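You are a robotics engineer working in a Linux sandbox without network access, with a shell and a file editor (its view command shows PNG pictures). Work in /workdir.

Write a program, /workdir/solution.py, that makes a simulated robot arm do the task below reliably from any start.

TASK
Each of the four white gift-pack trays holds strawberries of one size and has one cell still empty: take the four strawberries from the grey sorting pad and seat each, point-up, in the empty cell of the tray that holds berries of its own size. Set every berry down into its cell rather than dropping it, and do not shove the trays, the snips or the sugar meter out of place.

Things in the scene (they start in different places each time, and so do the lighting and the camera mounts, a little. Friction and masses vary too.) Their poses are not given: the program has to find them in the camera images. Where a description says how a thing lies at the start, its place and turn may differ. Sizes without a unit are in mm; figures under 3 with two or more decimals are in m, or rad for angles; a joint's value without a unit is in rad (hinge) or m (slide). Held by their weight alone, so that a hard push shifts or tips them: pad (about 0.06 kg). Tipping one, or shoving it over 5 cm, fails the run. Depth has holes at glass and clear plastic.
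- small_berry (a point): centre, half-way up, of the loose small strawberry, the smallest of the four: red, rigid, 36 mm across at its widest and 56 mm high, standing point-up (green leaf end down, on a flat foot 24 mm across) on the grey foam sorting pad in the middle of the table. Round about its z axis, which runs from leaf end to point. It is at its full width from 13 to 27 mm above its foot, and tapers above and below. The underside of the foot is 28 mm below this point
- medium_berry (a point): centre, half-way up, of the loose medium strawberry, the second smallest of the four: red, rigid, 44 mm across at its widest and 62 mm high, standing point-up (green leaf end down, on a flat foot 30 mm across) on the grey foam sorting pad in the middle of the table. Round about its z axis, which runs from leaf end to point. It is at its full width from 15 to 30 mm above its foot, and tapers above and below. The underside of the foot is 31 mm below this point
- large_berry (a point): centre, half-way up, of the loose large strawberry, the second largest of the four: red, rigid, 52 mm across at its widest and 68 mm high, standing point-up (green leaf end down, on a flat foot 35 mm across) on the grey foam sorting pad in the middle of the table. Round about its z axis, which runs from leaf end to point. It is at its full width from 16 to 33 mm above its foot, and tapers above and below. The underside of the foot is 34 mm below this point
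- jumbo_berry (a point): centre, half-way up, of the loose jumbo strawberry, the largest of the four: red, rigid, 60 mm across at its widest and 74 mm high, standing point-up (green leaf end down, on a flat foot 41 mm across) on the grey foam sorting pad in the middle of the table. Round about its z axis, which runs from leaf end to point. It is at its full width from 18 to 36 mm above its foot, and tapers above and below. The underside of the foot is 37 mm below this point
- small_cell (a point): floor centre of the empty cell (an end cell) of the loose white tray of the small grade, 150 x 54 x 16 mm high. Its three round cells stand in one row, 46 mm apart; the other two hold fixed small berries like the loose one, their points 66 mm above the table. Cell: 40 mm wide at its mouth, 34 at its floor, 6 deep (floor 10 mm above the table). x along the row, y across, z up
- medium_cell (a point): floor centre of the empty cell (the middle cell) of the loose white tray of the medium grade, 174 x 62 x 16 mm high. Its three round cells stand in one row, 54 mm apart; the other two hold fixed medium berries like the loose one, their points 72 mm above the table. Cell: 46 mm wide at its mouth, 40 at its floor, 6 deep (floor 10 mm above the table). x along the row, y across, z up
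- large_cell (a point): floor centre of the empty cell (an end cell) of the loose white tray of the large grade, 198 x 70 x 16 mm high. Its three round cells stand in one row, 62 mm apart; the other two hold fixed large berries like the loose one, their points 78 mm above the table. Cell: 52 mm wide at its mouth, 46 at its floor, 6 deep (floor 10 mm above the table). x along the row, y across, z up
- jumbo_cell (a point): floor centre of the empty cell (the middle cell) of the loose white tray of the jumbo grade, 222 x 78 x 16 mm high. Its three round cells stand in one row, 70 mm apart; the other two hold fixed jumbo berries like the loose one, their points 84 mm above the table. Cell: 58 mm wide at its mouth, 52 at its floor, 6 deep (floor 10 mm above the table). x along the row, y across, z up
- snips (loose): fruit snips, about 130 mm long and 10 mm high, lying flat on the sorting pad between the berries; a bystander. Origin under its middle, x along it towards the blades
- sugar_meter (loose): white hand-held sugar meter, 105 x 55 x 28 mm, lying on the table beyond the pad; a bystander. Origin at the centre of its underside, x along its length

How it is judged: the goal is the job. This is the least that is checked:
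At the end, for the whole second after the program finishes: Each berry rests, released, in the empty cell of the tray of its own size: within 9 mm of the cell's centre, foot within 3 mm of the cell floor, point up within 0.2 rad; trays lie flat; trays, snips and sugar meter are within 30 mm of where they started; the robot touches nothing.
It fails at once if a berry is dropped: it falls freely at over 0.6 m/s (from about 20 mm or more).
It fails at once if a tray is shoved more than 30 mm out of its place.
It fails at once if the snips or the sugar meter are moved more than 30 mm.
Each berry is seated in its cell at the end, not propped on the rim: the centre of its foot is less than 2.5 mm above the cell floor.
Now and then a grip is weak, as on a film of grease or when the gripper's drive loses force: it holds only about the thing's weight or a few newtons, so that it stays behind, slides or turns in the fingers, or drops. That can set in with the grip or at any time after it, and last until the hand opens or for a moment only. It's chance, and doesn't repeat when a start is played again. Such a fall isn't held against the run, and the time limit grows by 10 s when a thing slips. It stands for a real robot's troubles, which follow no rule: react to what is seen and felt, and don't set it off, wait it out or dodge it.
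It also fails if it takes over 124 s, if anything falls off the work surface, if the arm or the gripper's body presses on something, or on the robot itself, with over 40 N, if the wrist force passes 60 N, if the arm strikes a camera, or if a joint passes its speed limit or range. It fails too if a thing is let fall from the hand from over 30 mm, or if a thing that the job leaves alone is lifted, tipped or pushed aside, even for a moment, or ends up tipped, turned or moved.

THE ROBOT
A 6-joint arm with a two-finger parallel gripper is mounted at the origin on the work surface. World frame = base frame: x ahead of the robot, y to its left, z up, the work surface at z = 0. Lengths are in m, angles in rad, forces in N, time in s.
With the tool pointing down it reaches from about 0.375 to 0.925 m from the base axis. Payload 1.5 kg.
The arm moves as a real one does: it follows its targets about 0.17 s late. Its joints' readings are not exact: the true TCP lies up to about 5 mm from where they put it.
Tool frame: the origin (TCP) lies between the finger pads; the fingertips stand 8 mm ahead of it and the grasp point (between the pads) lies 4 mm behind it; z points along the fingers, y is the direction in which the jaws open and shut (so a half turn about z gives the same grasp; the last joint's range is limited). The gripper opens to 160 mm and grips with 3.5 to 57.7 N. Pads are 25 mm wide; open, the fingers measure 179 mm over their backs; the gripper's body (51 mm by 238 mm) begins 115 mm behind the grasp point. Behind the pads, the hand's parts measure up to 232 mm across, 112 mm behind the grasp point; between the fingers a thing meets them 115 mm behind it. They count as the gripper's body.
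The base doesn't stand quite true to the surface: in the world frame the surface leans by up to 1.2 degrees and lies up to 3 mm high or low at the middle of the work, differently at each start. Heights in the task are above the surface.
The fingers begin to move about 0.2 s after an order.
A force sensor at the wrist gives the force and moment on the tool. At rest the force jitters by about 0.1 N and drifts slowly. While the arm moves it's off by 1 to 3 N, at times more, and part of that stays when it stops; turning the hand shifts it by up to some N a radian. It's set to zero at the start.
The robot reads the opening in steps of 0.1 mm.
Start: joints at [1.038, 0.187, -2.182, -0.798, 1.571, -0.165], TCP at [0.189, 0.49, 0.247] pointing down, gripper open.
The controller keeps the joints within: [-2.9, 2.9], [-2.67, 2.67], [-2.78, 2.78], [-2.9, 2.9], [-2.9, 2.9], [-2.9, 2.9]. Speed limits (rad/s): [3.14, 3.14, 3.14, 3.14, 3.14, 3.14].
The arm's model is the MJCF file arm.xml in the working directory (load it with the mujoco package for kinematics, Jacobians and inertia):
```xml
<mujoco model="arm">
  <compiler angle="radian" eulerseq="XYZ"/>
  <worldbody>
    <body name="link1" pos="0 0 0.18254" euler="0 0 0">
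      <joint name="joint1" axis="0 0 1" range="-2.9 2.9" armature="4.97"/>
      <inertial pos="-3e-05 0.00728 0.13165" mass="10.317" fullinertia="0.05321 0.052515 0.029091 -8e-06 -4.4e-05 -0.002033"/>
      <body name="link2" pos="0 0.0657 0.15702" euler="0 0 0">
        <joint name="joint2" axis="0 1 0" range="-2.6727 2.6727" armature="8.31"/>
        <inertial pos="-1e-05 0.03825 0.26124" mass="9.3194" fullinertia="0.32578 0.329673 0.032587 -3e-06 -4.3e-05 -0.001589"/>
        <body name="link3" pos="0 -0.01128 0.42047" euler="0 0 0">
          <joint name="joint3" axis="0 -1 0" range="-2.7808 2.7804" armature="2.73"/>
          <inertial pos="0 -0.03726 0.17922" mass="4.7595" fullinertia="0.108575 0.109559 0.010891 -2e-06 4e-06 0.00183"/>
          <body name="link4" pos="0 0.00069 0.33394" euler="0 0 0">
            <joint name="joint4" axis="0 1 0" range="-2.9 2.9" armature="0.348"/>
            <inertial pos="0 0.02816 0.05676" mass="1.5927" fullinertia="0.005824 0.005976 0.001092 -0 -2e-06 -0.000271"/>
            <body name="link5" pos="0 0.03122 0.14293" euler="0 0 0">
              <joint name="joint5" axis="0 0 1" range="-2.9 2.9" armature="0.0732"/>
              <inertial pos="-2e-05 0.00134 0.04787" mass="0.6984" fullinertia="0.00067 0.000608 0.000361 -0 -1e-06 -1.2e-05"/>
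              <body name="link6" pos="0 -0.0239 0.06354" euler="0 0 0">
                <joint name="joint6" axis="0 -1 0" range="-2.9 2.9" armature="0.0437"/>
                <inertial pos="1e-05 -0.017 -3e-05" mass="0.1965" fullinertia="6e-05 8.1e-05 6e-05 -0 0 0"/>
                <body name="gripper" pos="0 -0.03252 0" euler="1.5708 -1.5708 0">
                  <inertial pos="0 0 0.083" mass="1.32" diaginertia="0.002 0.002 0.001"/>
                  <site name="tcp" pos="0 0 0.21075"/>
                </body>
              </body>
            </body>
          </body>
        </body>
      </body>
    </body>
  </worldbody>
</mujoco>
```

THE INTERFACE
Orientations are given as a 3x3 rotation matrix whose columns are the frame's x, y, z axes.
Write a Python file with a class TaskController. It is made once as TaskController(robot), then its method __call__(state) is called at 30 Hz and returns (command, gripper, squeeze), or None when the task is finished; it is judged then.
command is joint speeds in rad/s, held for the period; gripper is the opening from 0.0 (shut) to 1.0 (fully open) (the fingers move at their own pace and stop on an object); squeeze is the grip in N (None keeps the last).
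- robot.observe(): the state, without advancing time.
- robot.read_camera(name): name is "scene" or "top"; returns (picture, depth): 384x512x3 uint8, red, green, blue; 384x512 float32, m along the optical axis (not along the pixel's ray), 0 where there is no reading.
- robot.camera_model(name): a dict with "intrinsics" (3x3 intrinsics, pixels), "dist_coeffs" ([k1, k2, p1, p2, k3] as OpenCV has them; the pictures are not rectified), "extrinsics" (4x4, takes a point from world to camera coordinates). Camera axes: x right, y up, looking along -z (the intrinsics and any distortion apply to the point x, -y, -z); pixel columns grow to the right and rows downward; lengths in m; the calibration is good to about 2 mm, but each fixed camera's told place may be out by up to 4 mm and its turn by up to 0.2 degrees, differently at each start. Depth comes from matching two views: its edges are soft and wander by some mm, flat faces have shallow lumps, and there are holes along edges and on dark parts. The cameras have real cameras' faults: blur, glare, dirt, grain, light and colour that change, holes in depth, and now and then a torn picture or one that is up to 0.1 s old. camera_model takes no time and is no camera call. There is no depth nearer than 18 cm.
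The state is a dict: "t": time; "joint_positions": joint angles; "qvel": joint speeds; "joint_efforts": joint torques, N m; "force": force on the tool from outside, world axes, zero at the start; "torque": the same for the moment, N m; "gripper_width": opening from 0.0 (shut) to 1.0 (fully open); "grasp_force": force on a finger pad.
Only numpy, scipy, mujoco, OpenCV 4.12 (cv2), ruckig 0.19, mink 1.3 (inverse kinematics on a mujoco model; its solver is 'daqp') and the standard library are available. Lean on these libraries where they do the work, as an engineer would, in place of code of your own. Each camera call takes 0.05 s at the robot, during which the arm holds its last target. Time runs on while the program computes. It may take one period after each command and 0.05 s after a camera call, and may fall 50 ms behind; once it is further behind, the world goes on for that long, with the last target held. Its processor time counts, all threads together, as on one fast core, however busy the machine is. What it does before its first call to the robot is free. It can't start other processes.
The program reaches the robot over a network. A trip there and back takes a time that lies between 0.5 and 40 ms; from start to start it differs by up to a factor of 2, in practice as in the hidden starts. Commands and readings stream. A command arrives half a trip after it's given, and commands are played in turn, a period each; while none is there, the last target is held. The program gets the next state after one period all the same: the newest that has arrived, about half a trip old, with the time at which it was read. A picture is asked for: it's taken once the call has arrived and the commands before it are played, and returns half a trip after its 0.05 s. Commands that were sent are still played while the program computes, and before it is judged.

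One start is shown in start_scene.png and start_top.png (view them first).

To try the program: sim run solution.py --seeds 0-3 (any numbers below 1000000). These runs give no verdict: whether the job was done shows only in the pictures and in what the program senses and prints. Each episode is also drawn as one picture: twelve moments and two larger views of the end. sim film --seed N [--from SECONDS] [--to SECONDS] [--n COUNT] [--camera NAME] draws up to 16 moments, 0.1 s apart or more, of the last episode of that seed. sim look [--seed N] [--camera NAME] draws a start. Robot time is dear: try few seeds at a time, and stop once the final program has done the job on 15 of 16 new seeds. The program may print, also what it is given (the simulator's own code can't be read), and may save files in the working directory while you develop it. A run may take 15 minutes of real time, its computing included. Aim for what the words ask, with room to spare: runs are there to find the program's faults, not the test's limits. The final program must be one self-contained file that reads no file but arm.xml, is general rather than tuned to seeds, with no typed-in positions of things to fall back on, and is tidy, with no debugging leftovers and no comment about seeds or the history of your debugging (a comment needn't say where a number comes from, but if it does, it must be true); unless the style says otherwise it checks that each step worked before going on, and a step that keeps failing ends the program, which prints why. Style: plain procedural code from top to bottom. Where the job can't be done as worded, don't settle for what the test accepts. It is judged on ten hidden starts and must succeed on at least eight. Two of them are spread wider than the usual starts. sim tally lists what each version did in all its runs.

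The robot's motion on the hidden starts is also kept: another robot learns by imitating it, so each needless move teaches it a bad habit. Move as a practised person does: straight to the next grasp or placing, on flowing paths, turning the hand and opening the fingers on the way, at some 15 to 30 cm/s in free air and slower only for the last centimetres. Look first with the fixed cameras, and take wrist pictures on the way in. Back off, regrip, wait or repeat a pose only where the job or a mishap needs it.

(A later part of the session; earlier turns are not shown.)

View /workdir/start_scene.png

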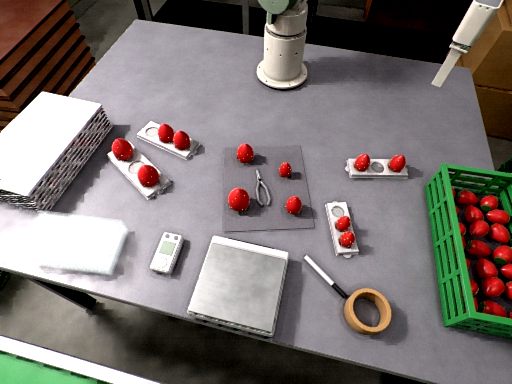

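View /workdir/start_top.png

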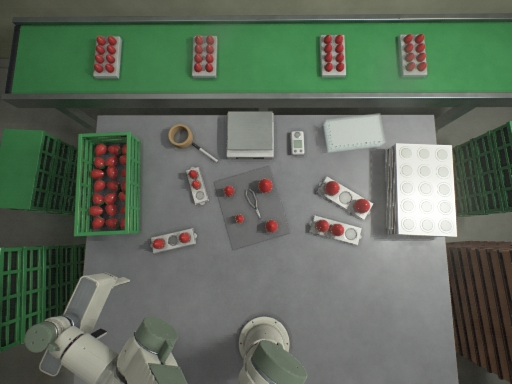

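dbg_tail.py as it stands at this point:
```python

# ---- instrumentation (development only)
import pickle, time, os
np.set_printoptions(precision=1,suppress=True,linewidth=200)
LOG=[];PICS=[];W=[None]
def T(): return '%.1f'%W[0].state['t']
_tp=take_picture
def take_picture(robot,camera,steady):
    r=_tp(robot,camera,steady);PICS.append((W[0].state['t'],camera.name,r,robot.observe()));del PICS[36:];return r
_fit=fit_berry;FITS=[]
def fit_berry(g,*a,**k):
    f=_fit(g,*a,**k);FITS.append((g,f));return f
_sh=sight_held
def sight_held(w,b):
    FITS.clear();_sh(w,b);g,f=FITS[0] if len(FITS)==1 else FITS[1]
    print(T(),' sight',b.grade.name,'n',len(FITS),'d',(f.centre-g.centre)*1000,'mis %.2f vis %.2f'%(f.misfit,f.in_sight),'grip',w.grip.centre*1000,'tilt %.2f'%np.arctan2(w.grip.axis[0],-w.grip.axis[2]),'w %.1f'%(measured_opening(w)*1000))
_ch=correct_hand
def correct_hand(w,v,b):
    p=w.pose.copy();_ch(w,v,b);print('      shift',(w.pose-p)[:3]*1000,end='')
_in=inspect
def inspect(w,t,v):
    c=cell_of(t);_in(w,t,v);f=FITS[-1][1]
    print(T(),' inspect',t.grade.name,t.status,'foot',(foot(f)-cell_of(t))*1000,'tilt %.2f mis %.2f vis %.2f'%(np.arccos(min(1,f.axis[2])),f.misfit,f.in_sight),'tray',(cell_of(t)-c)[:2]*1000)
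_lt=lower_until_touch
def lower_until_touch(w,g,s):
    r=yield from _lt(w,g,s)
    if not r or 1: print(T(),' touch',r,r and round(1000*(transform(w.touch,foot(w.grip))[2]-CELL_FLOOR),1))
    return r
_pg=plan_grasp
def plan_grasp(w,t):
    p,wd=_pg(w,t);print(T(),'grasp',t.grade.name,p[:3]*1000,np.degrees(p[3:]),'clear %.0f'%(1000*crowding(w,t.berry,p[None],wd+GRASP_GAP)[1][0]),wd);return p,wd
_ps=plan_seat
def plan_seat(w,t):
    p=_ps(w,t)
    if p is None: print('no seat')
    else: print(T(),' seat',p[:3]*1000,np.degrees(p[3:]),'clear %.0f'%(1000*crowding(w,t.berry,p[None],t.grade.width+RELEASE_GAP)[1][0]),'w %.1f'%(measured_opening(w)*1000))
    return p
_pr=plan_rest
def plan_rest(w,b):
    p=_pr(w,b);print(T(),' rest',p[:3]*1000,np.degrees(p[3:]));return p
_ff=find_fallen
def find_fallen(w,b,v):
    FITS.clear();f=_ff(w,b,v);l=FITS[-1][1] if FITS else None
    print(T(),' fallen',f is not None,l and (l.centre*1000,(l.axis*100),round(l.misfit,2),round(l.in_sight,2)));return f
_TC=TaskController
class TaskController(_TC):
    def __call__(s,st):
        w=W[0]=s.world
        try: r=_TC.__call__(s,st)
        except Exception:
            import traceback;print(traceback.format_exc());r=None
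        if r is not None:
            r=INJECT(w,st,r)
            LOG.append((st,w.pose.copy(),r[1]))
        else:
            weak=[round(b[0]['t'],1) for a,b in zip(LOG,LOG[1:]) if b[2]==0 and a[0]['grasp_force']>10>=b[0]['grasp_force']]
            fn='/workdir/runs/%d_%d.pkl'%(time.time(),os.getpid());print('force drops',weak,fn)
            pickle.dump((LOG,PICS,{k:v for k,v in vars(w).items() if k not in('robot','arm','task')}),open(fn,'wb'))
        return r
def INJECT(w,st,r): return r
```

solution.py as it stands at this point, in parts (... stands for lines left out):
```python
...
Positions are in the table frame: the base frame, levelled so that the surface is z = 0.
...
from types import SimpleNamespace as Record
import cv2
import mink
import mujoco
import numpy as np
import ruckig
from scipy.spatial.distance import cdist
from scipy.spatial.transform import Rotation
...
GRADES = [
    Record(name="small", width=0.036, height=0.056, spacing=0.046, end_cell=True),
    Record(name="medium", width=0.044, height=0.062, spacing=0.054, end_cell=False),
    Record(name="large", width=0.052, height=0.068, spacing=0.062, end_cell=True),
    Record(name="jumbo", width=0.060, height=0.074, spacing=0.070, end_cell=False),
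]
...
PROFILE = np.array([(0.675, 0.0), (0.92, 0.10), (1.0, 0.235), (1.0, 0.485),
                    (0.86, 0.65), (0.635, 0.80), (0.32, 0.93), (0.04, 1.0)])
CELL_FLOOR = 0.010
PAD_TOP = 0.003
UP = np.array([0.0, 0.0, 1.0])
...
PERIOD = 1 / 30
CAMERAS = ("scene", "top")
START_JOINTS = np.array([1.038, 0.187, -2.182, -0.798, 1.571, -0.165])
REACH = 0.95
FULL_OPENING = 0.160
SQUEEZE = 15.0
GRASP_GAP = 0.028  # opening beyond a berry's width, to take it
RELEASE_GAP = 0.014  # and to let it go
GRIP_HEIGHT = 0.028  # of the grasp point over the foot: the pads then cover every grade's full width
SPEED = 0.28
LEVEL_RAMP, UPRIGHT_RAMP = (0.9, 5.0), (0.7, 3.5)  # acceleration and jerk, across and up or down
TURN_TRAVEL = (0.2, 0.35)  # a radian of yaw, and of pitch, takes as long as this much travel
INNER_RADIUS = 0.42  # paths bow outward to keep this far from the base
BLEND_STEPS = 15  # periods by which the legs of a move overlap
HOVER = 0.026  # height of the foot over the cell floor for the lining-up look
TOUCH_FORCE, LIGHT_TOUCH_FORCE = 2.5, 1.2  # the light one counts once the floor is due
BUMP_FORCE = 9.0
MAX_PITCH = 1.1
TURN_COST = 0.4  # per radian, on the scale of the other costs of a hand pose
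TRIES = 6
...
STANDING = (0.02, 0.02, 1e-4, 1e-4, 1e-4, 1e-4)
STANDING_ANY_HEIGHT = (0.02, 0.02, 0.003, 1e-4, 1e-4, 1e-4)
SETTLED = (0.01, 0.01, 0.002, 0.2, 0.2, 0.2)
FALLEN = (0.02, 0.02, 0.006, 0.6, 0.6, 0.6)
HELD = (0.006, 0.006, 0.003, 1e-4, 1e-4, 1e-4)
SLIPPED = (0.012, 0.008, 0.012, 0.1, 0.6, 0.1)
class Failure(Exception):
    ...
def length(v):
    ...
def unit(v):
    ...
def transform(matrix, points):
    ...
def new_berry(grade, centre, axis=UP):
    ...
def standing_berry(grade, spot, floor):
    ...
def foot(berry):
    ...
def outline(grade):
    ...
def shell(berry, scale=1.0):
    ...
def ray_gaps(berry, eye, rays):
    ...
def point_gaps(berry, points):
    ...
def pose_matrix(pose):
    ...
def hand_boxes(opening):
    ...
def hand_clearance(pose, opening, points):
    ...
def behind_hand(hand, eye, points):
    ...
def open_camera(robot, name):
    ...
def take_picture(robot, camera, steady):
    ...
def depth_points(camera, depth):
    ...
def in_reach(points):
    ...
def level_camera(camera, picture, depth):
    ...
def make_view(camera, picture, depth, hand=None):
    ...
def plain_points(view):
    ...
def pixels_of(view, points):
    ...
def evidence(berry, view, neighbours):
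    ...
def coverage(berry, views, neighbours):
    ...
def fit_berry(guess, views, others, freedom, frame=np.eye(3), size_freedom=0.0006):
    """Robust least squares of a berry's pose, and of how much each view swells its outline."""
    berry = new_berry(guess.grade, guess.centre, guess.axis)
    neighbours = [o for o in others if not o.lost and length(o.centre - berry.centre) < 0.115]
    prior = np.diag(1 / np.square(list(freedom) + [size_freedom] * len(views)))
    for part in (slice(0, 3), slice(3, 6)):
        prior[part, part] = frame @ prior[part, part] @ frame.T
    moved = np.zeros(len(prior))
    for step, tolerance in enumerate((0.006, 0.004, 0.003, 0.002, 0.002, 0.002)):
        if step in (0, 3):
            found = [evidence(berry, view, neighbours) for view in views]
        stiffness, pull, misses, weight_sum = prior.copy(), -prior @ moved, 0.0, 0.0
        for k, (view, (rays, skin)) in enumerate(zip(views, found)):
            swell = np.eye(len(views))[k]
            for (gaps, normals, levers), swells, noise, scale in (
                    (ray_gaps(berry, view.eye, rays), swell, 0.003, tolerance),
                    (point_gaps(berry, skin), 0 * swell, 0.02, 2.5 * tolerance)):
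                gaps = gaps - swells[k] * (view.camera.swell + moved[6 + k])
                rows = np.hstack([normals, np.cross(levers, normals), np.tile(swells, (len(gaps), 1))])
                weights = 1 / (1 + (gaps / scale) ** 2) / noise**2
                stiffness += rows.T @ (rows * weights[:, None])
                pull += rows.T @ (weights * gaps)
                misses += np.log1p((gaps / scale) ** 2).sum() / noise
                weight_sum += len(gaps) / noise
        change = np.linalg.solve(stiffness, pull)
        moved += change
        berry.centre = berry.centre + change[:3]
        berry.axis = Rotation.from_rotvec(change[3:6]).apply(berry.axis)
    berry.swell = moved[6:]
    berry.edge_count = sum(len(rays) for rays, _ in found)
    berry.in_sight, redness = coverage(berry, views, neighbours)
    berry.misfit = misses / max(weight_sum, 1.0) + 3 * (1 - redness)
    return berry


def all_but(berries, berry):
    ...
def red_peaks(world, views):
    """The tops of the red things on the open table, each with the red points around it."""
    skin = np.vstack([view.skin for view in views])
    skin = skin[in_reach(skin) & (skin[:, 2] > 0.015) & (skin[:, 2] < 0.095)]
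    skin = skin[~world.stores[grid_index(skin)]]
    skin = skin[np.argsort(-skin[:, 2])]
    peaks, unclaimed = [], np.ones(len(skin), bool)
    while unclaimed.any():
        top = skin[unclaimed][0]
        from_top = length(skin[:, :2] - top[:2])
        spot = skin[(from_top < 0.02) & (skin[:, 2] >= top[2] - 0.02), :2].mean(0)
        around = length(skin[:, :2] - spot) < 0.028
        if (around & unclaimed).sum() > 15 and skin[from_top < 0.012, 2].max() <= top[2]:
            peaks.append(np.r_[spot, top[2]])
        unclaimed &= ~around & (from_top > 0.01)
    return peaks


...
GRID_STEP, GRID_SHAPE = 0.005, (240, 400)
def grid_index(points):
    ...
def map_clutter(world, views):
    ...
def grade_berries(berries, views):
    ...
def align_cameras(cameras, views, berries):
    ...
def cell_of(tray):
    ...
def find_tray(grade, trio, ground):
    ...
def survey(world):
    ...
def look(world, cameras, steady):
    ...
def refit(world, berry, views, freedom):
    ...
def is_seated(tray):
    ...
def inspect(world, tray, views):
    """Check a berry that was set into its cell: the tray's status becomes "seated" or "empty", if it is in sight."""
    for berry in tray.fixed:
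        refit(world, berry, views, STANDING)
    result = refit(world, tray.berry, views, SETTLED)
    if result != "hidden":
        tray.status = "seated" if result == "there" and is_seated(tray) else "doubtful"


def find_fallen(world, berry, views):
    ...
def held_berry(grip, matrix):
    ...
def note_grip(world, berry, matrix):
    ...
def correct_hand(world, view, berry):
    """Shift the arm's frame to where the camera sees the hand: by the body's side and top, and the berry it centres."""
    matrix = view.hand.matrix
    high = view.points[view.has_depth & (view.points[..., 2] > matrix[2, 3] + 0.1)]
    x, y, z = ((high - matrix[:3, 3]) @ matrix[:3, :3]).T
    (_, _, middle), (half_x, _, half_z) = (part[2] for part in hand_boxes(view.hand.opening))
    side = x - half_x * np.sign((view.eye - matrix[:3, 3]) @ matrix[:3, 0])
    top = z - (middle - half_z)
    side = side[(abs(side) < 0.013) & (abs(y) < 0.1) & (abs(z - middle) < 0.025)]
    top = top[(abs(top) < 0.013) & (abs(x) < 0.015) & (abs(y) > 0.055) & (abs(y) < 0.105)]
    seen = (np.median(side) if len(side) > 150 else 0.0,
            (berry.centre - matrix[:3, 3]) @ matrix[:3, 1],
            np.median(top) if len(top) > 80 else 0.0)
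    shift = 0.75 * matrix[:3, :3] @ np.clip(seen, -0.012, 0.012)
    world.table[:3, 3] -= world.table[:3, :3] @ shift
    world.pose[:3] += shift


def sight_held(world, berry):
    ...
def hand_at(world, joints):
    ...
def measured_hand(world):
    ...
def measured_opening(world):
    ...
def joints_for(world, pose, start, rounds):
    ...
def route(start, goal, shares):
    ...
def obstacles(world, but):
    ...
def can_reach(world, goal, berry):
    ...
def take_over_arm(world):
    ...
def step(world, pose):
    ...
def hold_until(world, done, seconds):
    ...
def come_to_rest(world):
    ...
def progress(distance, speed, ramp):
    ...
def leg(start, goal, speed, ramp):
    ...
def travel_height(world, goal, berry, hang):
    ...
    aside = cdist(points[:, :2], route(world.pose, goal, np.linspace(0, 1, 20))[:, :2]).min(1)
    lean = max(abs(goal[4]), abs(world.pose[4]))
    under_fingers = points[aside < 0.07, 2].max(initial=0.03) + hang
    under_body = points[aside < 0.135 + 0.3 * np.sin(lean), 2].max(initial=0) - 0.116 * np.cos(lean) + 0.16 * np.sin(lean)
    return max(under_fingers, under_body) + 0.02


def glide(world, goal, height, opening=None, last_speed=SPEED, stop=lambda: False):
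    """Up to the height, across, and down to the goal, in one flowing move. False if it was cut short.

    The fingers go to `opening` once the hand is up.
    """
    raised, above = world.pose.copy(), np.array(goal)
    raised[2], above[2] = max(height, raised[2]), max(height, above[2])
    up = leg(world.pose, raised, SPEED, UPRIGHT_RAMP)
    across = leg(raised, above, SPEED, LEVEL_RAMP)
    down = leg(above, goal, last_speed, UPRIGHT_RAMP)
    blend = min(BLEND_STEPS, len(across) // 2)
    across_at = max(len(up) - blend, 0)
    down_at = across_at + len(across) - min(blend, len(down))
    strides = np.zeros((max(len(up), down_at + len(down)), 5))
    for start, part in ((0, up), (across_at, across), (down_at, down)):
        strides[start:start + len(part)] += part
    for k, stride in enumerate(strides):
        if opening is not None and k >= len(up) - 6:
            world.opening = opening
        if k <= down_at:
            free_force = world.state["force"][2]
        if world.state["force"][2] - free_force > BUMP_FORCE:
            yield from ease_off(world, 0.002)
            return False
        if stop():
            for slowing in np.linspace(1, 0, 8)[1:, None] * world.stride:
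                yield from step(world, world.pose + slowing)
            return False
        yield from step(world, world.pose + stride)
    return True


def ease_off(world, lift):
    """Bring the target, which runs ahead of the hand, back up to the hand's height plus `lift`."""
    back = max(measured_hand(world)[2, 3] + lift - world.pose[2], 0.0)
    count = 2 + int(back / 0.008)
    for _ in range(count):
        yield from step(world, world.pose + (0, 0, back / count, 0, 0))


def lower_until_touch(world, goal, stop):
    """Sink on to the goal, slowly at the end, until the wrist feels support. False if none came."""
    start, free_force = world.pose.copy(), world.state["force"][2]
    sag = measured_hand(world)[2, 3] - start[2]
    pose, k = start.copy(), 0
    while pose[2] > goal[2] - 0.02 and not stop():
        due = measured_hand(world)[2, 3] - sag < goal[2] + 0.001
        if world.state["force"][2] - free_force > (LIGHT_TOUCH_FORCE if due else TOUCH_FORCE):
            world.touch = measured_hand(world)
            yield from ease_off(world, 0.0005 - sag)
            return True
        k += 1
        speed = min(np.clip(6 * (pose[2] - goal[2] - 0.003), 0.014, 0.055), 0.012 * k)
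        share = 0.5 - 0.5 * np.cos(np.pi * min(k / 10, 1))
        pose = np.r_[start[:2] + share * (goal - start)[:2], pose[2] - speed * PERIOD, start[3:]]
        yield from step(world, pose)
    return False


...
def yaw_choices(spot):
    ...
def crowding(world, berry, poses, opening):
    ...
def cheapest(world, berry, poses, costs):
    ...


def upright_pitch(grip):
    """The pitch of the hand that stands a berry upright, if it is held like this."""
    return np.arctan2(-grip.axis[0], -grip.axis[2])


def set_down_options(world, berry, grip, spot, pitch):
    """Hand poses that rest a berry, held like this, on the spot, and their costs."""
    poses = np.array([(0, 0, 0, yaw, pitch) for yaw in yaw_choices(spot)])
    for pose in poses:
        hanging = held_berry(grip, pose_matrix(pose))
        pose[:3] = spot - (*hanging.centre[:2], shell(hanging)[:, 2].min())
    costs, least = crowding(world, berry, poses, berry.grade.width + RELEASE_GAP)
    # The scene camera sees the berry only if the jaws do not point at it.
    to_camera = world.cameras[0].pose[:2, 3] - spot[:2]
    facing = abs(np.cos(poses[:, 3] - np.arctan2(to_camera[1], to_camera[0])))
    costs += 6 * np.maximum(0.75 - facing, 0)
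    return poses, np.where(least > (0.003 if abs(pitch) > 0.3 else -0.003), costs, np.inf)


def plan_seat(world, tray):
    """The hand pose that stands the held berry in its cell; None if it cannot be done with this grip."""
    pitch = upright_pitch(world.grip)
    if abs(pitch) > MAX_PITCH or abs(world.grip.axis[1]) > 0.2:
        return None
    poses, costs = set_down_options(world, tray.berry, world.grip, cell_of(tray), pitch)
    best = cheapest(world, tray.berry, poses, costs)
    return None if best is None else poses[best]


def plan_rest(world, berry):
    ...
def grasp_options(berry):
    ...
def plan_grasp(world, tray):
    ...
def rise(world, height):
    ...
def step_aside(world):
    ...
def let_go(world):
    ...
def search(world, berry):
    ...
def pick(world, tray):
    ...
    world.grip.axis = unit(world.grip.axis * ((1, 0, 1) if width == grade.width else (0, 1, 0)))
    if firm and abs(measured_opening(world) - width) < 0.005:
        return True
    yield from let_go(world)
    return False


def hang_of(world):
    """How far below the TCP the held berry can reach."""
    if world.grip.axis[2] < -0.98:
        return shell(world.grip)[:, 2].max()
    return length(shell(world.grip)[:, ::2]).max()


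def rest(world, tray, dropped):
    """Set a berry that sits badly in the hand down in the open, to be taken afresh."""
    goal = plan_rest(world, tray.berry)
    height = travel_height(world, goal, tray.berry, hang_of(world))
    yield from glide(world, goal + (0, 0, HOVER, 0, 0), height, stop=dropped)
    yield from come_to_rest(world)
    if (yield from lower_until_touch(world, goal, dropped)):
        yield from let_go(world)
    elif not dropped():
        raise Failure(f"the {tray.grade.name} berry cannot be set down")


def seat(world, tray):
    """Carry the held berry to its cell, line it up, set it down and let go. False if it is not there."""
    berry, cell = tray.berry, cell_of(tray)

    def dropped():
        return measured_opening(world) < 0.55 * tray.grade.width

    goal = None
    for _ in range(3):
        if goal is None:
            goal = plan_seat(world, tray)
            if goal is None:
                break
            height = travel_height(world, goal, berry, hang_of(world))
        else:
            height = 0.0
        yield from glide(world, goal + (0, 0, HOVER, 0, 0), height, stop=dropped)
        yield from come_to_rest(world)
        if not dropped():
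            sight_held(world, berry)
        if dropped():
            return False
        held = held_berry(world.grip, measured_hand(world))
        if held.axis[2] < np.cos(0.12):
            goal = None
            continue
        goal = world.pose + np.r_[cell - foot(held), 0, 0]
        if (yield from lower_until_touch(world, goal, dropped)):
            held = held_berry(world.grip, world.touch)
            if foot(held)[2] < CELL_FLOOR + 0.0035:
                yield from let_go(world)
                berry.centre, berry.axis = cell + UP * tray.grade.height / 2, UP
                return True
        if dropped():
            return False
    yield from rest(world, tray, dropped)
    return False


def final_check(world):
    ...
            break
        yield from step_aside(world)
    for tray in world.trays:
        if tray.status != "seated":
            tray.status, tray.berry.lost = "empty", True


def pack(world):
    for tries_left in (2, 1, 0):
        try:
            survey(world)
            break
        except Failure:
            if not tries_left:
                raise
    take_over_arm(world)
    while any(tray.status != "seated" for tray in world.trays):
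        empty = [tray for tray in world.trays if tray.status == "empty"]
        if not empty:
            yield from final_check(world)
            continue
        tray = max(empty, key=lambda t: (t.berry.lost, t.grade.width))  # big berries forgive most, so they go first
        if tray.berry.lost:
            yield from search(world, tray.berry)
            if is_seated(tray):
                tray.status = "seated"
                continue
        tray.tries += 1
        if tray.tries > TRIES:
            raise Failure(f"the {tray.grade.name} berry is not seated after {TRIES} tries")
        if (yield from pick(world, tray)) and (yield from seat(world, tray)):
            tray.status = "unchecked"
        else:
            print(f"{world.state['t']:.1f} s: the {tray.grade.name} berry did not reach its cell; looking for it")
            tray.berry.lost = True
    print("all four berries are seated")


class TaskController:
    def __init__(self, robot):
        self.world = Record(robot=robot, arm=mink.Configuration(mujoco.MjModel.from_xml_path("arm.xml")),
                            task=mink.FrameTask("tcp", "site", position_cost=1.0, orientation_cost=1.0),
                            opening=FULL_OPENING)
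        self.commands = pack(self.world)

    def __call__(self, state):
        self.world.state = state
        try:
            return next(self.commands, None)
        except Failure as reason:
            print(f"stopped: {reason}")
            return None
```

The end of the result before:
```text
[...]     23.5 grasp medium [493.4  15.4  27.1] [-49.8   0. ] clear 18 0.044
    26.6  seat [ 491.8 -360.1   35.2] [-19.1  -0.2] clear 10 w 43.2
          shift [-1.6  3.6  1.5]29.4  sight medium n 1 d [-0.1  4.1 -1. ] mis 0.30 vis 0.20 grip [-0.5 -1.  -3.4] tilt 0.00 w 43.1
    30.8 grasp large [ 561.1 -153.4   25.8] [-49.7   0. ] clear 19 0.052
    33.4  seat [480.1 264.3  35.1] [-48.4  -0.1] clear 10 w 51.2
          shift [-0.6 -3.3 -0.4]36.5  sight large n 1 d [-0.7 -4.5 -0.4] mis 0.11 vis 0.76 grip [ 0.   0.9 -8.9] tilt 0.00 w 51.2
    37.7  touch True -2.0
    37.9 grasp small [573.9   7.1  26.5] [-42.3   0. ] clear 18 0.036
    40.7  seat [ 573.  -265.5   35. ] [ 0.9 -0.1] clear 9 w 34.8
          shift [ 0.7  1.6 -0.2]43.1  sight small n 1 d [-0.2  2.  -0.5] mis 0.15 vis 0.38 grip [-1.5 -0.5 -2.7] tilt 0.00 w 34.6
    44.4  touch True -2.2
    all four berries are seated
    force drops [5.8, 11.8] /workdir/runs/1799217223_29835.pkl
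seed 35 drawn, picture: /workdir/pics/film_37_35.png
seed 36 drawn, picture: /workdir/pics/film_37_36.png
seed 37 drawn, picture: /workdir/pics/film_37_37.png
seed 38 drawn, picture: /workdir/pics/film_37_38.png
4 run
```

```bash
cd /workdir; python - <<'E'
s=open('solution.py').read()
def rep(a,b):
    global s
    assert s.count(a)==1,a
    s=s.replace(a,b)
def between(a,b,new):
    global s
    i=s.index(a);j=s.index(b,i);s=s[:i]+new+s[j:]
rep("    shift = 0.75 * matrix[:3, :3] @ np.clip(seen, -0.012, 0.012)\n","    world.sightings += 1\n    shift = matrix[:3, :3] @ np.clip(seen, -0.012, 0.012) / (world.sightings + 0.3)\n")
between("def set_down_options","def plan_seat",'''def set_down_options(world, berry, grip, spot, pitch):
    """Hand poses that rest a berry, held like this, on the spot; their costs favour room and a view of the berry."""
    poses = np.array([(0, 0, 0, yaw, pitch) for yaw in yaw_choices(spot)])
    eye, points, in_sight = world.cameras[0].pose[:3, 3], shell(grip, 0.85), []
    for pose in poses:
        hanging = held_berry(grip, pose_matrix(pose))
        pose[:3] = spot - (*hanging.centre[:2], shell(hanging)[:, 2].min())
        hand = Record(matrix=pose_matrix(pose), opening=berry.grade.width)
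        in_sight.append(1 - behind_hand(hand, eye, transform(hand.matrix, points)).mean())
    costs, least = crowding(world, berry, poses, berry.grade.width + RELEASE_GAP)
    costs += 6 * np.maximum(0.45 - np.array(in_sight), 0)
    return poses, np.where(least > (0.003 if abs(pitch) > 0.3 else -0.003), costs, np.inf)


''')
between("        self.world = Record(","        self.commands",'''        self.world = Record(
            robot=robot, state=None,
            arm=mink.Configuration(mujoco.MjModel.from_xml_path("arm.xml")),
            task=mink.FrameTask("tcp", "site", position_cost=1.0, orientation_cost=1.0),
            cameras=None, table=None, clutter=None, stores=None, berries=None, trays=None,  # from the survey
            joints=None, pose=None, stride=np.zeros(5), off_square=None, opening=FULL_OPENING,  # as commanded
            grip=None,  # the held berry, in the tool frame
            touch=None,  # where the hand was when it last felt support
            sightings=0)
''')
rep('''"""Check a berry that was set into its cell: the tray's status becomes "seated" or "empty", if it is in sight."""''','''"""If it is in sight, find an "unchecked" berry to be "seated" in its cell, or else "doubtful"."""''')
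rep('''"""The tops of the red things on the open table, each with the red points around it."""''','''"""The tops of the red things on the open table."""''')
rep('''def pack(world):
''','''def pack(world):
    """The whole job, as a stream of commands."""
''')
rep('''    berry.swell = moved[6:]''','''    berry.swell = moved[6:]''')
rep('''    def dropped():
        return measured_opening(world) < 0.55 * tray.grade.width

''','')
rep("def hang_of(world):",'''def dropped(world):
    return measured_opening(world) < 0.55 * world.grip.grade.width


def hang_of(world):''')
rep("def rest(world, tray, dropped):","def rest(world, tray):")
rep("rest(world, tray, dropped)","rest(world, tray)")
s=s.replace("dropped()","dropped(world)").replace("stop=dropped","carrying=True").replace("lower_until_touch(world, goal, dropped)","lower_until_touch(world, goal)")
rep("stop=lambda: False","carrying=False")
rep("        if stop():\n","        if carrying and dropped(world):\n")
rep("def lower_until_touch(world, goal, stop):","def lower_until_touch(world, goal):")
rep("and not stop():","and not dropped(world):")
rep("in one flowing move. False if it was cut short.\n\n    The fingers go to `opening` once the hand is up.","in one flowing move.\n\n    The fingers go to `opening` once the hand is up. False if a bump or a lost berry cut the move short.")
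rep('''    berry, cell = tray.berry, cell_of(tray)

''','''    berry, cell = tray.berry, cell_of(tray)
''')
open('solution.py','w').write(s)
s=open('dbg_tail.py').read()
s=s.replace("lower_until_touch(w,g,s)","lower_until_touch(w,g)").replace("_lt(w,g,s)","_lt(w,g)")
open('dbg_tail.py','w').write(s)
E
awk 'length>120{print FILENAME":"FNR": "length}' solution.py; sed -n '/later looks/,$p' solution.py
```

```text
solution.py:389: 121
solution.py:663: 122
solution.py:811: 122
# ---------------------------------------------------------------- later looks

def look(world, cameras, steady):
    shots = [take_picture(world.robot, camera, steady) for camera in cameras]
    world.state = world.robot.observe()
    hand = Record(matrix=measured_hand(world), opening=measured_opening(world))
    return [make_view(camera, *shot, hand) for camera, shot in zip(cameras, shots)]


def refit(world, berry, views, freedom):
    """Follow a berry that may have moved a little. Says whether it is "there", "hidden" or "gone"."""
    fit = fit_berry(berry, views, all_but(world.berries, berry), freedom)
    if fit.in_sight < 0.4:
        return "hidden"
    if fit.misfit > 0.9:
        return "gone"
    berry.centre, berry.axis = fit.centre, fit.axis
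    return "there"


def is_seated(tray):
    offset = foot(tray.berry) - cell_of(tray)
    return length(offset[:2]) < 0.0075 and offset[2] < 0.004 and tray.berry.axis[2] > np.cos(0.18)


def inspect(world, tray, views):
    """If it is in sight, find an "unchecked" berry to be "seated" in its cell, or else "doubtful"."""
    for berry in tray.fixed:
        refit(world, berry, views, STANDING)
    result = refit(world, tray.berry, views, SETTLED)
    if result != "hidden":
        tray.status = "seated" if result == "there" and is_seated(tray) else "doubtful"


def find_fallen(world, berry, views):
    """The best fit, in any attitude, to the red that no other berry accounts for; None if there is none."""
    others = [b for b in all_but(world.berries, berry) if not b.lost]
    spare = []
    for view in views:
        skin = view.skin[in_reach(view.skin)]
        for other in others:
            skin = skin[point_gaps(other, skin)[0] > 0.007]
        spare.append(Record(skin=skin))
    skin = np.vstack([view.skin for view in spare])
    fits = []
    for peak in red_peaks(world, spare):
        middle = skin[length(skin - peak) < 0.045].mean(0) - UP * berry.grade.width / 3
        axes = [UP] + [(np.cos(turn), np.sin(turn), 0) for turn in np.arange(6) * np.pi / 3]
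        fits += [fit_berry(new_berry(berry.grade, middle, axis), views, others, FALLEN) for axis in axes]
    best = min(fits, key=lambda fit: fit.misfit, default=None)
    if best is None:
        return None
    best = fit_berry(best, views, others, FALLEN)
    return best if best.in_sight > 0.65 else None


def held_berry(grip, matrix):
    """Where a berry is, given its place in the tool frame and the hand's place."""
    return new_berry(grip.grade, transform(matrix, grip.centre), matrix[:3, :3] @ grip.axis)


def note_grip(world, berry, matrix):
    world.grip = new_berry(berry.grade, transform(np.linalg.inv(matrix), berry.centre), berry.axis @ matrix[:3, :3])


def correct_hand(world, view, berry):
    """Shift the arm's frame to where the camera sees the hand: by the body's side and top, and the berry it centres."""
    matrix = view.hand.matrix
    high = view.points[view.has_depth & (view.points[..., 2] > matrix[2, 3] + 0.1)]
    x, y, z = ((high - matrix[:3, 3]) @ matrix[:3, :3]).T
    (_, _, middle), (half_x, _, half_z) = (part[2] for part in hand_boxes(view.hand.opening))
    side = x - half_x * np.sign((view.eye - matrix[:3, 3]) @ matrix[:3, 0])
    top = z - (middle - half_z)
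    side = side[(abs(side) < 0.013) & (abs(y) < 0.1) & (abs(z - middle) < 0.025)]
    top = top[(abs(top) < 0.013) & (abs(x) < 0.015) & (abs(y) > 0.055) & (abs(y) < 0.105)]
    seen = (np.median(side) if len(side) > 150 else 0.0,
            (berry.centre - matrix[:3, 3]) @ matrix[:3, 1],
            np.median(top) if len(top) > 80 else 0.0)
    world.sightings += 1
    shift = matrix[:3, :3] @ np.clip(seen, -0.012, 0.012) / (world.sightings + 0.3)
    world.table[:3, 3] -= world.table[:3, :3] @ shift
    world.pose[:3] += shift


def sight_held(world, berry):
    """Measure how the berry sits in the hand, as seen by the camera that also sees its cell."""
    others = all_but(world.berries, berry)
    for steady in (False, True):
        views = look(world, world.cameras[:1], steady)
        matrix = views[0].hand.matrix
        guess = held_berry(world.grip, matrix)
        fit = fit_berry(guess, views, others, HELD)
        if fit.misfit < 0.5:
            break
    else:
        turned = [new_berry(berry.grade, guess.centre, Rotation.from_rotvec(angle * matrix[:3, 1]).apply(guess.axis))
                  for angle in np.arange(8) * np.pi / 4]
        slipped = min((fit_berry(t, views, others, SLIPPED, matrix[:3, :3]) for t in turned), key=lambda f: f.misfit)
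        fit = slipped if slipped.misfit < fit.misfit - 0.2 else fit
    if fit.edge_count >= 8 and fit.misfit < 1.2:
        if abs(world.pose[4]) < 0.1:
            correct_hand(world, views[0], fit)
        note_grip(world, fit, measured_hand(world))


# ---------------------------------------------------------------- the arm

def hand_at(world, joints):
    world.arm.update(joints)
    return np.linalg.inv(world.table) @ world.arm.get_transform_frame_to_world("tcp", "site").as_matrix()


def measured_hand(world):
    return hand_at(world, world.state["joint_positions"])


def measured_opening(world):
    return world.state["gripper_width"] * FULL_OPENING


def joints_for(world, pose, start, rounds):
    world.task.set_target(mink.SE3.from_matrix(world.table @ pose_matrix(pose)))
    world.arm.update(start)
    for _ in range(rounds):
        world.arm.integrate_inplace(mink.solve_ik(world.arm, [world.task], 1.0, "daqp", damping=1e-6, limits=[]), 1.0)
    return world.arm.q.copy()


def route(start, goal, shares):
    """Poses at these shares of the way: straight, but bowed outward where that would pass too near the base."""
    poses = start + shares[:, None] * (goal - start)
    samples = np.linspace(0.1, 0.9, 9)
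    line = start[:2] + samples[:, None] * (goal - start)[:2]
    short = min(INNER_RADIUS, length(start[:2]), length(goal[:2])) - length(line)
    bow = max((short / (samples * (1 - samples))).max(), 0.0)
    poses[:, :2] += bow * (shares * (1 - shares))[:, None] * unit(poses[:, :2])
    return poses


def obstacles(world, but):
    return np.vstack([world.clutter] + [shell(b) for b in all_but(world.berries, but) if not b.lost])


def can_reach(world, goal, berry):
    """Whether the arm gets there within its joints' ranges, not stretched or folded, and with its wrist clear."""
    joints = world.joints
    for pose in route(world.pose, goal, np.linspace(0.2, 1, 5)):
        joints = joints_for(world, pose, joints, 2)
        if (abs(joints) > world.arm.model.jnt_range[:, 1] - 0.04).any() or joints[2] > -0.3 or joints[3] < -2.4:
            return False
    links = np.array([world.arm.data.body(name).xpos for name in ("link4", "link5", "link6")])
    wrist = transform(np.linalg.inv(world.table), np.vstack([links, links[:2].mean(0)]))
    room = min(wrist[:, 2].min(), cdist(wrist, obstacles(world, berry)).min())
    return room > 0.09 and length(world.task.compute_error(world.arm)) < 0.002


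def take_over_arm(world):
    """Start from the joint targets that the servos hold, which the readings miss by some mrad."""
    read = np.array(world.state["joint_positions"])
    world.joints = START_JOINTS.copy() if abs(read - START_JOINTS).max() < 0.02 else read
    matrix = hand_at(world, world.joints)
    world.pose = np.r_[matrix[:3, 3], np.arctan2(matrix[1, 0], matrix[0, 0]), 0.0]
    world.off_square = world.joints - joints_for(world, world.pose, world.joints, 3)


def step(world, pose):
    """Command one period of motion to the pose."""
    world.off_square *= 0.93  # the hand squares up to the leaning table as it sets off
    speeds = (joints_for(world, pose, world.joints, 2) + world.off_square - world.joints) / PERIOD
    speeds /= max(1.0, abs(speeds).max() / 2.4)
    world.joints = world.joints + speeds * PERIOD
    world.stride, world.pose = pose - world.pose, np.array(pose)
    yield speeds, world.opening / FULL_OPENING, SQUEEZE


def hold_until(world, done, seconds):
    for _ in range(round(seconds / PERIOD)):
        if done():
            return True
        yield from step(world, world.pose)
    return done()


def come_to_rest(world):
    yield from hold_until(world, lambda: abs(world.state["qvel"]).max() < 0.04, 0.6)


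def progress(distance, speed, ramp):
    """The share of a jerk-limited move that is done after each period."""
    if distance < 1e-4:
        return np.ones(1)
    limits, trajectory = ruckig.InputParameter(1), ruckig.Trajectory(1)
    limits.target_position, limits.max_velocity = [distance], [speed]
    limits.max_acceleration, limits.max_jerk = [ramp[0]], [ramp[1]]
    ruckig.Ruckig(1).calculate(limits, trajectory)
    times = np.linspace(0, trajectory.duration, int(trajectory.duration / PERIOD) + 2)[1:]
    return np.array([trajectory.at_time(t)[0][0] for t in times]) / distance


def leg(start, goal, speed, ramp):
    """The strides, period by period, from one pose to another."""
    distance = max(length((goal - start)[:3]), length((goal - start)[3:] * TURN_TRAVEL))
    return np.diff(route(start, goal, np.r_[0, progress(distance, speed, ramp)]), axis=0)


def travel_height(world, goal, berry, hang):
    """The TCP height that clears everything on the way, with something hanging so far below it."""
    points = obstacles(world, berry)
    aside = cdist(points[:, :2], route(world.pose, goal, np.linspace(0, 1, 20))[:, :2]).min(1)
    lean = max(abs(goal[4]), abs(world.pose[4]))
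    under_fingers = points[aside < 0.07, 2].max(initial=0.03) + hang
    under_body = points[aside < 0.135 + 0.3 * np.sin(lean), 2].max(initial=0) - 0.116 * np.cos(lean) + 0.16 * np.sin(lean)
    return max(under_fingers, under_body) + 0.02


def glide(world, goal, height, opening=None, last_speed=SPEED, carrying=False):
    """Up to the height, across, and down to the goal, in one flowing move.

    The fingers go to `opening` once the hand is up. False if a bump or a lost berry cut the move short.
    """
    raised, above = world.pose.copy(), np.array(goal)
    raised[2], above[2] = max(height, raised[2]), max(height, above[2])
    up = leg(world.pose, raised, SPEED, UPRIGHT_RAMP)
    across = leg(raised, above, SPEED, LEVEL_RAMP)
    down = leg(above, goal, last_speed, UPRIGHT_RAMP)
    blend = min(BLEND_STEPS, len(across) // 2)
    across_at = max(len(up) - blend, 0)
    down_at = across_at + len(across) - min(blend, len(down))
    strides = np.zeros((max(len(up), down_at + len(down)), 5))
    for start, part in ((0, up), (across_at, across), (down_at, down)):
        strides[start:start + len(part)] += part
    for k, stride in enumerate(strides):
        if opening is not None and k >= len(up) - 6:
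            world.opening = opening
        if k <= down_at:
            free_force = world.state["force"][2]
        if world.state["force"][2] - free_force > BUMP_FORCE:
            yield from ease_off(world, 0.002)
            return False
        if carrying and dropped(world):
            for slowing in np.linspace(1, 0, 8)[1:, None] * world.stride:
                yield from step(world, world.pose + slowing)
            return False
        yield from step(world, world.pose + stride)
    return True


def ease_off(world, lift):
    """Bring the target, which runs ahead of the hand, back up to the hand's height plus `lift`."""
    back = max(measured_hand(world)[2, 3] + lift - world.pose[2], 0.0)
    count = 2 + int(back / 0.008)
    for _ in range(count):
        yield from step(world, world.pose + (0, 0, back / count, 0, 0))


def lower_until_touch(world, goal):
    """Sink on to the goal, slowly at the end, until the wrist feels support. False if none came."""
    start, free_force = world.pose.copy(), world.state["force"][2]
    sag = measured_hand(world)[2, 3] - start[2]
    pose, k = start.copy(), 0
    while pose[2] > goal[2] - 0.02 and not dropped(world):
        due = measured_hand(world)[2, 3] - sag < goal[2] + 0.001
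        if world.state["force"][2] - free_force > (LIGHT_TOUCH_FORCE if due else TOUCH_FORCE):
            world.touch = measured_hand(world)
            yield from ease_off(world, 0.0005 - sag)
            return True
        k += 1
        speed = min(np.clip(6 * (pose[2] - goal[2] - 0.003), 0.014, 0.055), 0.012 * k)
        share = 0.5 - 0.5 * np.cos(np.pi * min(k / 10, 1))
        pose = np.r_[start[:2] + share * (goal - start)[:2], pose[2] - speed * PERIOD, start[3:]]
        yield from step(world, pose)
    return False


# ---------------------------------------------------------------- choosing hand poses

def yaw_choices(spot):
    """Yaws over the range that the last joint allows at this spot."""
    return np.arctan2(spot[1], spot[0]) + np.arange(-2.7, 2.55, 0.15)


def crowding(world, berry, poses, opening):
    """For each pose: a cost for coming near other things, and the least clearance."""
    shells = [shell(b) for b in all_but(world.berries, berry) if not b.lost]
    costs, least = np.zeros(len(poses)), np.ones(len(poses))
    for points, wanted in ((np.vstack(shells), 0.016), (world.clutter, 0.020)):
        aside = length(points[:, :2] - poses[0][:2])
        points = points[(aside < 0.075) | ((aside < 0.3) & (points[:, 2] > 0.045))]
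        gaps = np.array([hand_clearance(pose, opening, points) for pose in poses])
        costs += 4 * np.maximum(1 - gaps / wanted, 0) ** 2
        least = np.minimum(least, gaps)
    return costs, least


def cheapest(world, berry, poses, costs):
    """The index of the cheapest pose that the arm can reach, turning the hand included; None if there is none."""
    costs = costs + TURN_COST * abs(poses[:, 3] - world.pose[3])
    return next((k for k in np.argsort(costs) if np.isfinite(costs[k]) and can_reach(world, poses[k], berry)), None)


def upright_pitch(grip):
    """The pitch of the hand that stands a berry upright, if it is held like this."""
    return np.arctan2(-grip.axis[0], -grip.axis[2])


def set_down_options(world, berry, grip, spot, pitch):
    """Hand poses that rest a berry, held like this, on the spot; their costs favour room and a view of the berry."""
    poses = np.array([(0, 0, 0, yaw, pitch) for yaw in yaw_choices(spot)])
    eye, points, in_sight = world.cameras[0].pose[:3, 3], shell(grip, 0.85), []
    for pose in poses:
        hanging = held_berry(grip, pose_matrix(pose))
        pose[:3] = spot - (*hanging.centre[:2], shell(hanging)[:, 2].min())
        hand = Record(matrix=pose_matrix(pose), opening=berry.grade.width)
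        in_sight.append(1 - behind_hand(hand, eye, transform(hand.matrix, points)).mean())
    costs, least = crowding(world, berry, poses, berry.grade.width + RELEASE_GAP)
    costs += 6 * np.maximum(0.45 - np.array(in_sight), 0)
    return poses, np.where(least > (0.003 if abs(pitch) > 0.3 else -0.003), costs, np.inf)


def plan_seat(world, tray):
    """The hand pose that stands the held berry in its cell; None if it cannot be done with this grip."""
    pitch = upright_pitch(world.grip)
    if abs(pitch) > MAX_PITCH or abs(world.grip.axis[1]) > 0.2:
        return None
    poses, costs = set_down_options(world, tray.berry, world.grip, cell_of(tray), pitch)
    best = cheapest(world, tray.berry, poses, costs)
    return None if best is None else poses[best]


def plan_rest(world, berry):
    """A hand pose that rests the held berry on a free part of the table, as upright as the grip allows."""
    spots = np.array([(radius * np.cos(bearing), radius * np.sin(bearing), 0.0)
                      for radius in np.arange(0.44, 0.7, 0.03) for bearing in np.arange(-1.0, 1.01, 0.05)])
    room = cdist(spots[:, :2], obstacles(world, berry)[:, :2]).min(1)
    spots = spots[np.argsort(length(spots[:, :2] - world.pose[:2]) - 6 * np.minimum(room, 0.09))]
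    wanted = upright_pitch(world.grip) if abs(world.grip.axis[1]) < 0.5 else 0.0
    for limit in (MAX_PITCH, 0.7, 0.0):
        for spot in spots[:12:3]:
            poses, costs = set_down_options(world, berry, world.grip, spot, np.clip(wanted, -limit, limit))
            best = cheapest(world, berry, poses, costs)
            if best is not None:
                return poses[best]
    raise Failure(f"there is no room to set the {berry.grade.name} berry down")


def grasp_options(berry):
    """(hand pose, width between the pads, cost) for each way to take the berry.

    A fallen berry is taken with the hand leaning part of its tilt, so that leaning the other way stands
    it up. If it is hemmed in at the sides it can be taken end to end, to be moved into the open.
    """
    grade, options = berry.grade, []
    for yaw in yaw_choices(berry.centre):
        skew = abs(berry.axis @ (-np.sin(yaw), np.cos(yaw), 0))
        tilt = np.arctan2(berry.axis @ (np.cos(yaw), np.sin(yaw), 0), berry.axis[2])
        waist = foot(berry) + berry.axis * GRIP_HEIGHT
        if skew < 0.3 and abs(tilt) < 0.4:
            options.append((np.r_[waist, yaw, 0.0], grade.width, 4 * skew))
        elif skew < 0.3:
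            options += [(np.r_[waist + 0.002 * berry.axis + lift * UP, yaw, np.clip(share * tilt, -MAX_PITCH, MAX_PITCH)],
                         grade.width, 4 * skew + 60 * lift + 5 * (0.5 - share))
                        for lift in (0.0, 0.004, 0.008) for share in (0.5, 0.35, 0.15)]
        elif skew > 0.9:
            options.append((np.r_[berry.centre, yaw, 0.0], grade.height, 3 + 20 * (1 - skew)))
    return options


def plan_grasp(world, tray):
    """The hand pose in which to take the tray's loose berry, and the width that the fingers should meet."""
    berry, grade = tray.berry, tray.grade
    poses, widths, costs = map(np.array, zip(*grasp_options(berry)))
    for pose in poses:
        pose[:3] += 0.004 * pose_matrix(pose)[:3, 2]  # from the grasp point to the TCP
    tip_heights = poses[:, 2] - 0.008 * np.cos(poses[:, 4]) - 0.0125 * abs(np.sin(poses[:, 4]))
    costs += 400 * np.maximum(0.009 - tip_heights, 0)
    for width in np.unique(widths):
        crowded, least = crowding(world, berry, poses[widths == width], width + GRASP_GAP)
        costs[widths == width] += np.where(least > -0.005, crowded, np.inf)
    usual_grip = new_berry(grade, (0, 0, GRIP_HEIGHT - 0.004 - grade.height / 2), -UP)
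    seats, seat_costs = set_down_options(world, berry, usual_grip, cell_of(tray), 0.0)
    costs += (np.minimum(seat_costs, 99) + TURN_COST * abs(seats[:, 3] - poses[:, 3:4])).min(1)
    best = cheapest(world, berry, poses, costs)
    if best is None:
        raise Failure(f"the fingers cannot get at the {grade.name} berry")
    return poses[best], widths[best]


# ---------------------------------------------------------------- the steps of the job

def rise(world, height):
    """Straight up, and the hand upright, out of the cameras' way."""
    goal = np.r_[world.pose[:2], max(world.pose[2], height), world.pose[3], 0.0]
    yield from glide(world, goal, min(goal[2], travel_height(world, goal, None, 0.06)))


def step_aside(world):
    """Round to the nearer side of the base, where the arm hides nothing from either camera."""
    bearing = np.arctan2(world.pose[1], world.pose[0])
    side = np.copysign(1.1, bearing)
    goal = np.array([0.45 * np.cos(side), 0.45 * np.sin(side), 0.25, world.pose[3] + side - bearing, 0.0])
    yield from glide(world, goal, travel_height(world, goal, None, 0.03))


def let_go(world):
    held = measured_opening(world)
    world.opening = min(max(held, world.grip.grade.width) + RELEASE_GAP, FULL_OPENING)
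    if not (yield from hold_until(world, lambda: measured_opening(world) > held + 0.005, 1.5)):
        raise Failure("the gripper does not open")


def search(world, berry):
    """After a mishap: find the berry once it lies still, and see whether anything else has moved."""
    yield from rise(world, 0.17)
    last, aside = berry, False
    for _ in range(16):
        yield from come_to_rest(world)
        views = look(world, world.cameras, steady=True)
        for tray in world.trays:
            for fixed in tray.fixed:
                refit(world, fixed, views, STANDING)
            if tray.status == "seated":
                tray.status = "unchecked"
            freedom = STANDING if tray.berry.axis[2] == 1 else SETTLED
            if not tray.berry.lost and refit(world, tray.berry, views, freedom) == "gone":
                tray.berry.lost, tray.status = True, "empty"
        fit = find_fallen(world, berry, views)
        if fit is not None and fit.misfit < (1.3 if aside else 0.6):
            if length(fit.centre - last.centre) < 0.003:
                berry.centre, berry.axis, berry.lost = fit.centre, fit.axis, False
                return
            last = fit
        elif not aside:
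            yield from step_aside(world)
            aside = True
    raise Failure(f"the {berry.grade.name} berry cannot be found at rest")


def pick(world, tray):
    """Take the tray's loose berry. False if the fingers did not get a firm hold of it."""
    berry, grade = tray.berry, tray.grade
    if berry.axis[2] > np.cos(0.2):  # nothing stands at so slight a tilt
        berry.axis = UP
    goal, width = plan_grasp(world, tray)
    height = max(travel_height(world, goal, None, 0.02), goal[2] + 0.05)
    if berry.axis[2] < 1:  # beside a fallen berry the fingertips come close to the table: end slowly
        arrived = ((yield from glide(world, goal + (0, 0, 0.05, 0, 0), height, width + GRASP_GAP))
                   and (yield from glide(world, goal, 0.0, last_speed=0.05)))
    else:
        arrived = yield from glide(world, goal, height, width + GRASP_GAP)
    if not arrived:
        return False
    world.opening = 0.0
    yield from step(world, world.pose)
    unchecked = [t for t in world.trays if t.status == "unchecked"]
    if unchecked:  # the fingers take a moment to close: time to check the berries set down before
        views = look(world, world.cameras[:1], steady=False)
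        for earlier in unchecked:
            inspect(world, earlier, views)
    firm = yield from hold_until(world, lambda: world.state["grasp_force"] > 0.7 * SQUEEZE, 1.0)
    note_grip(world, berry, measured_hand(world))
    world.grip.centre[1] = 0.0  # the pads centre the berry and square it up
    world.grip.axis = unit(world.grip.axis * ((1, 0, 1) if width == grade.width else (0, 1, 0)))
    if firm and abs(measured_opening(world) - width) < 0.005:
        return True
    yield from let_go(world)
    return False


def dropped(world):
    return measured_opening(world) < 0.55 * world.grip.grade.width


def hang_of(world):
    """How far below the TCP the held berry can reach."""
    if world.grip.axis[2] < -0.98:
        return shell(world.grip)[:, 2].max()
    return length(shell(world.grip)[:, ::2]).max()


def rest(world, tray):
    """Set a berry that sits badly in the hand down in the open, to be taken afresh."""
    goal = plan_rest(world, tray.berry)
    height = travel_height(world, goal, tray.berry, hang_of(world))
    yield from glide(world, goal + (0, 0, HOVER, 0, 0), height, carrying=True)
    yield from come_to_rest(world)
    if (yield from lower_until_touch(world, goal)):
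        yield from let_go(world)
    elif not dropped(world):
        raise Failure(f"the {tray.grade.name} berry cannot be set down")


def seat(world, tray):
    """Carry the held berry to its cell, line it up, set it down and let go. False if it is not there."""
    berry, cell = tray.berry, cell_of(tray)
    goal = None
    for _ in range(3):
        if goal is None:
            goal = plan_seat(world, tray)
            if goal is None:
                break
            height = travel_height(world, goal, berry, hang_of(world))
        else:
            height = 0.0
        yield from glide(world, goal + (0, 0, HOVER, 0, 0), height, carrying=True)
        yield from come_to_rest(world)
        if not dropped(world):
            sight_held(world, berry)
        if dropped(world):
            return False
        held = held_berry(world.grip, measured_hand(world))
        if held.axis[2] < np.cos(0.12):
            goal = None
            continue
        goal = world.pose + np.r_[cell - foot(held), 0, 0]
        if (yield from lower_until_touch(world, goal)):
            held = held_berry(world.grip, world.touch)
            if foot(held)[2] < CELL_FLOOR + 0.0035:
                yield from let_go(world)
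                berry.centre, berry.axis = cell + UP * tray.grade.height / 2, UP
                return True
        if dropped(world):
            return False
    yield from rest(world, tray)
    return False


def final_check(world):
    """Withdraw, and look at every berry that is not yet known to be seated."""
    yield from rise(world, 0.17)
    for _ in range(2):
        yield from come_to_rest(world)
        views = look(world, world.cameras[:1], steady=True)
        for tray in world.trays:
            if tray.status != "seated":
                tray.status = "unchecked"
                inspect(world, tray, views)
        if all(tray.status != "unchecked" for tray in world.trays):
            break
        yield from step_aside(world)
    for tray in world.trays:
        if tray.status != "seated":
            tray.status, tray.berry.lost = "empty", True


def pack(world):
    """The whole job, as a stream of commands."""
    for tries_left in (2, 1, 0):
        try:
            survey(world)
            break
        except Failure:
            if not tries_left:
                raise
    take_over_arm(world)
    while any(tray.status != "seated" for tray in world.trays):
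        empty = [tray for tray in world.trays if tray.status == "empty"]
        if not empty:
            yield from final_check(world)
            continue
        tray = max(empty, key=lambda t: (t.berry.lost, t.grade.width))  # big berries forgive most, so they go first
        if tray.berry.lost:
            yield from search(world, tray.berry)
            if is_seated(tray):
                tray.status = "seated"
                continue
        tray.tries += 1
        if tray.tries > TRIES:
            raise Failure(f"the {tray.grade.name} berry is not seated after {TRIES} tries")
        if (yield from pick(world, tray)) and (yield from seat(world, tray)):
            tray.status = "unchecked"
        else:
            print(f"{world.state['t']:.1f} s: the {tray.grade.name} berry did not reach its cell; looking for it")
            tray.berry.lost = True
    print("all four berries are seated")


class TaskController:
    def __init__(self, robot):
        self.world = Record(
            robot=robot, state=None,
            arm=mink.Configuration(mujoco.MjModel.from_xml_path("arm.xml")),
            task=mink.FrameTask("tcp", "site", position_cost=1.0, orientation_cost=1.0),
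            cameras=None, table=None, clutter=None, stores=None, berries=None, trays=None,  # from the survey
            joints=None, pose=None, stride=np.zeros(5), off_square=None, opening=FULL_OPENING,  # as commanded
            grip=None,  # the held berry, in the tool frame
            touch=None,  # where the hand was when it last felt support
            sightings=0)
        self.commands = pack(self.world)

    def __call__(self, state):
        self.world.state = state
        try:
            return next(self.commands, None)
        except Failure as reason:
            print(f"stopped: {reason}")
            return None
```

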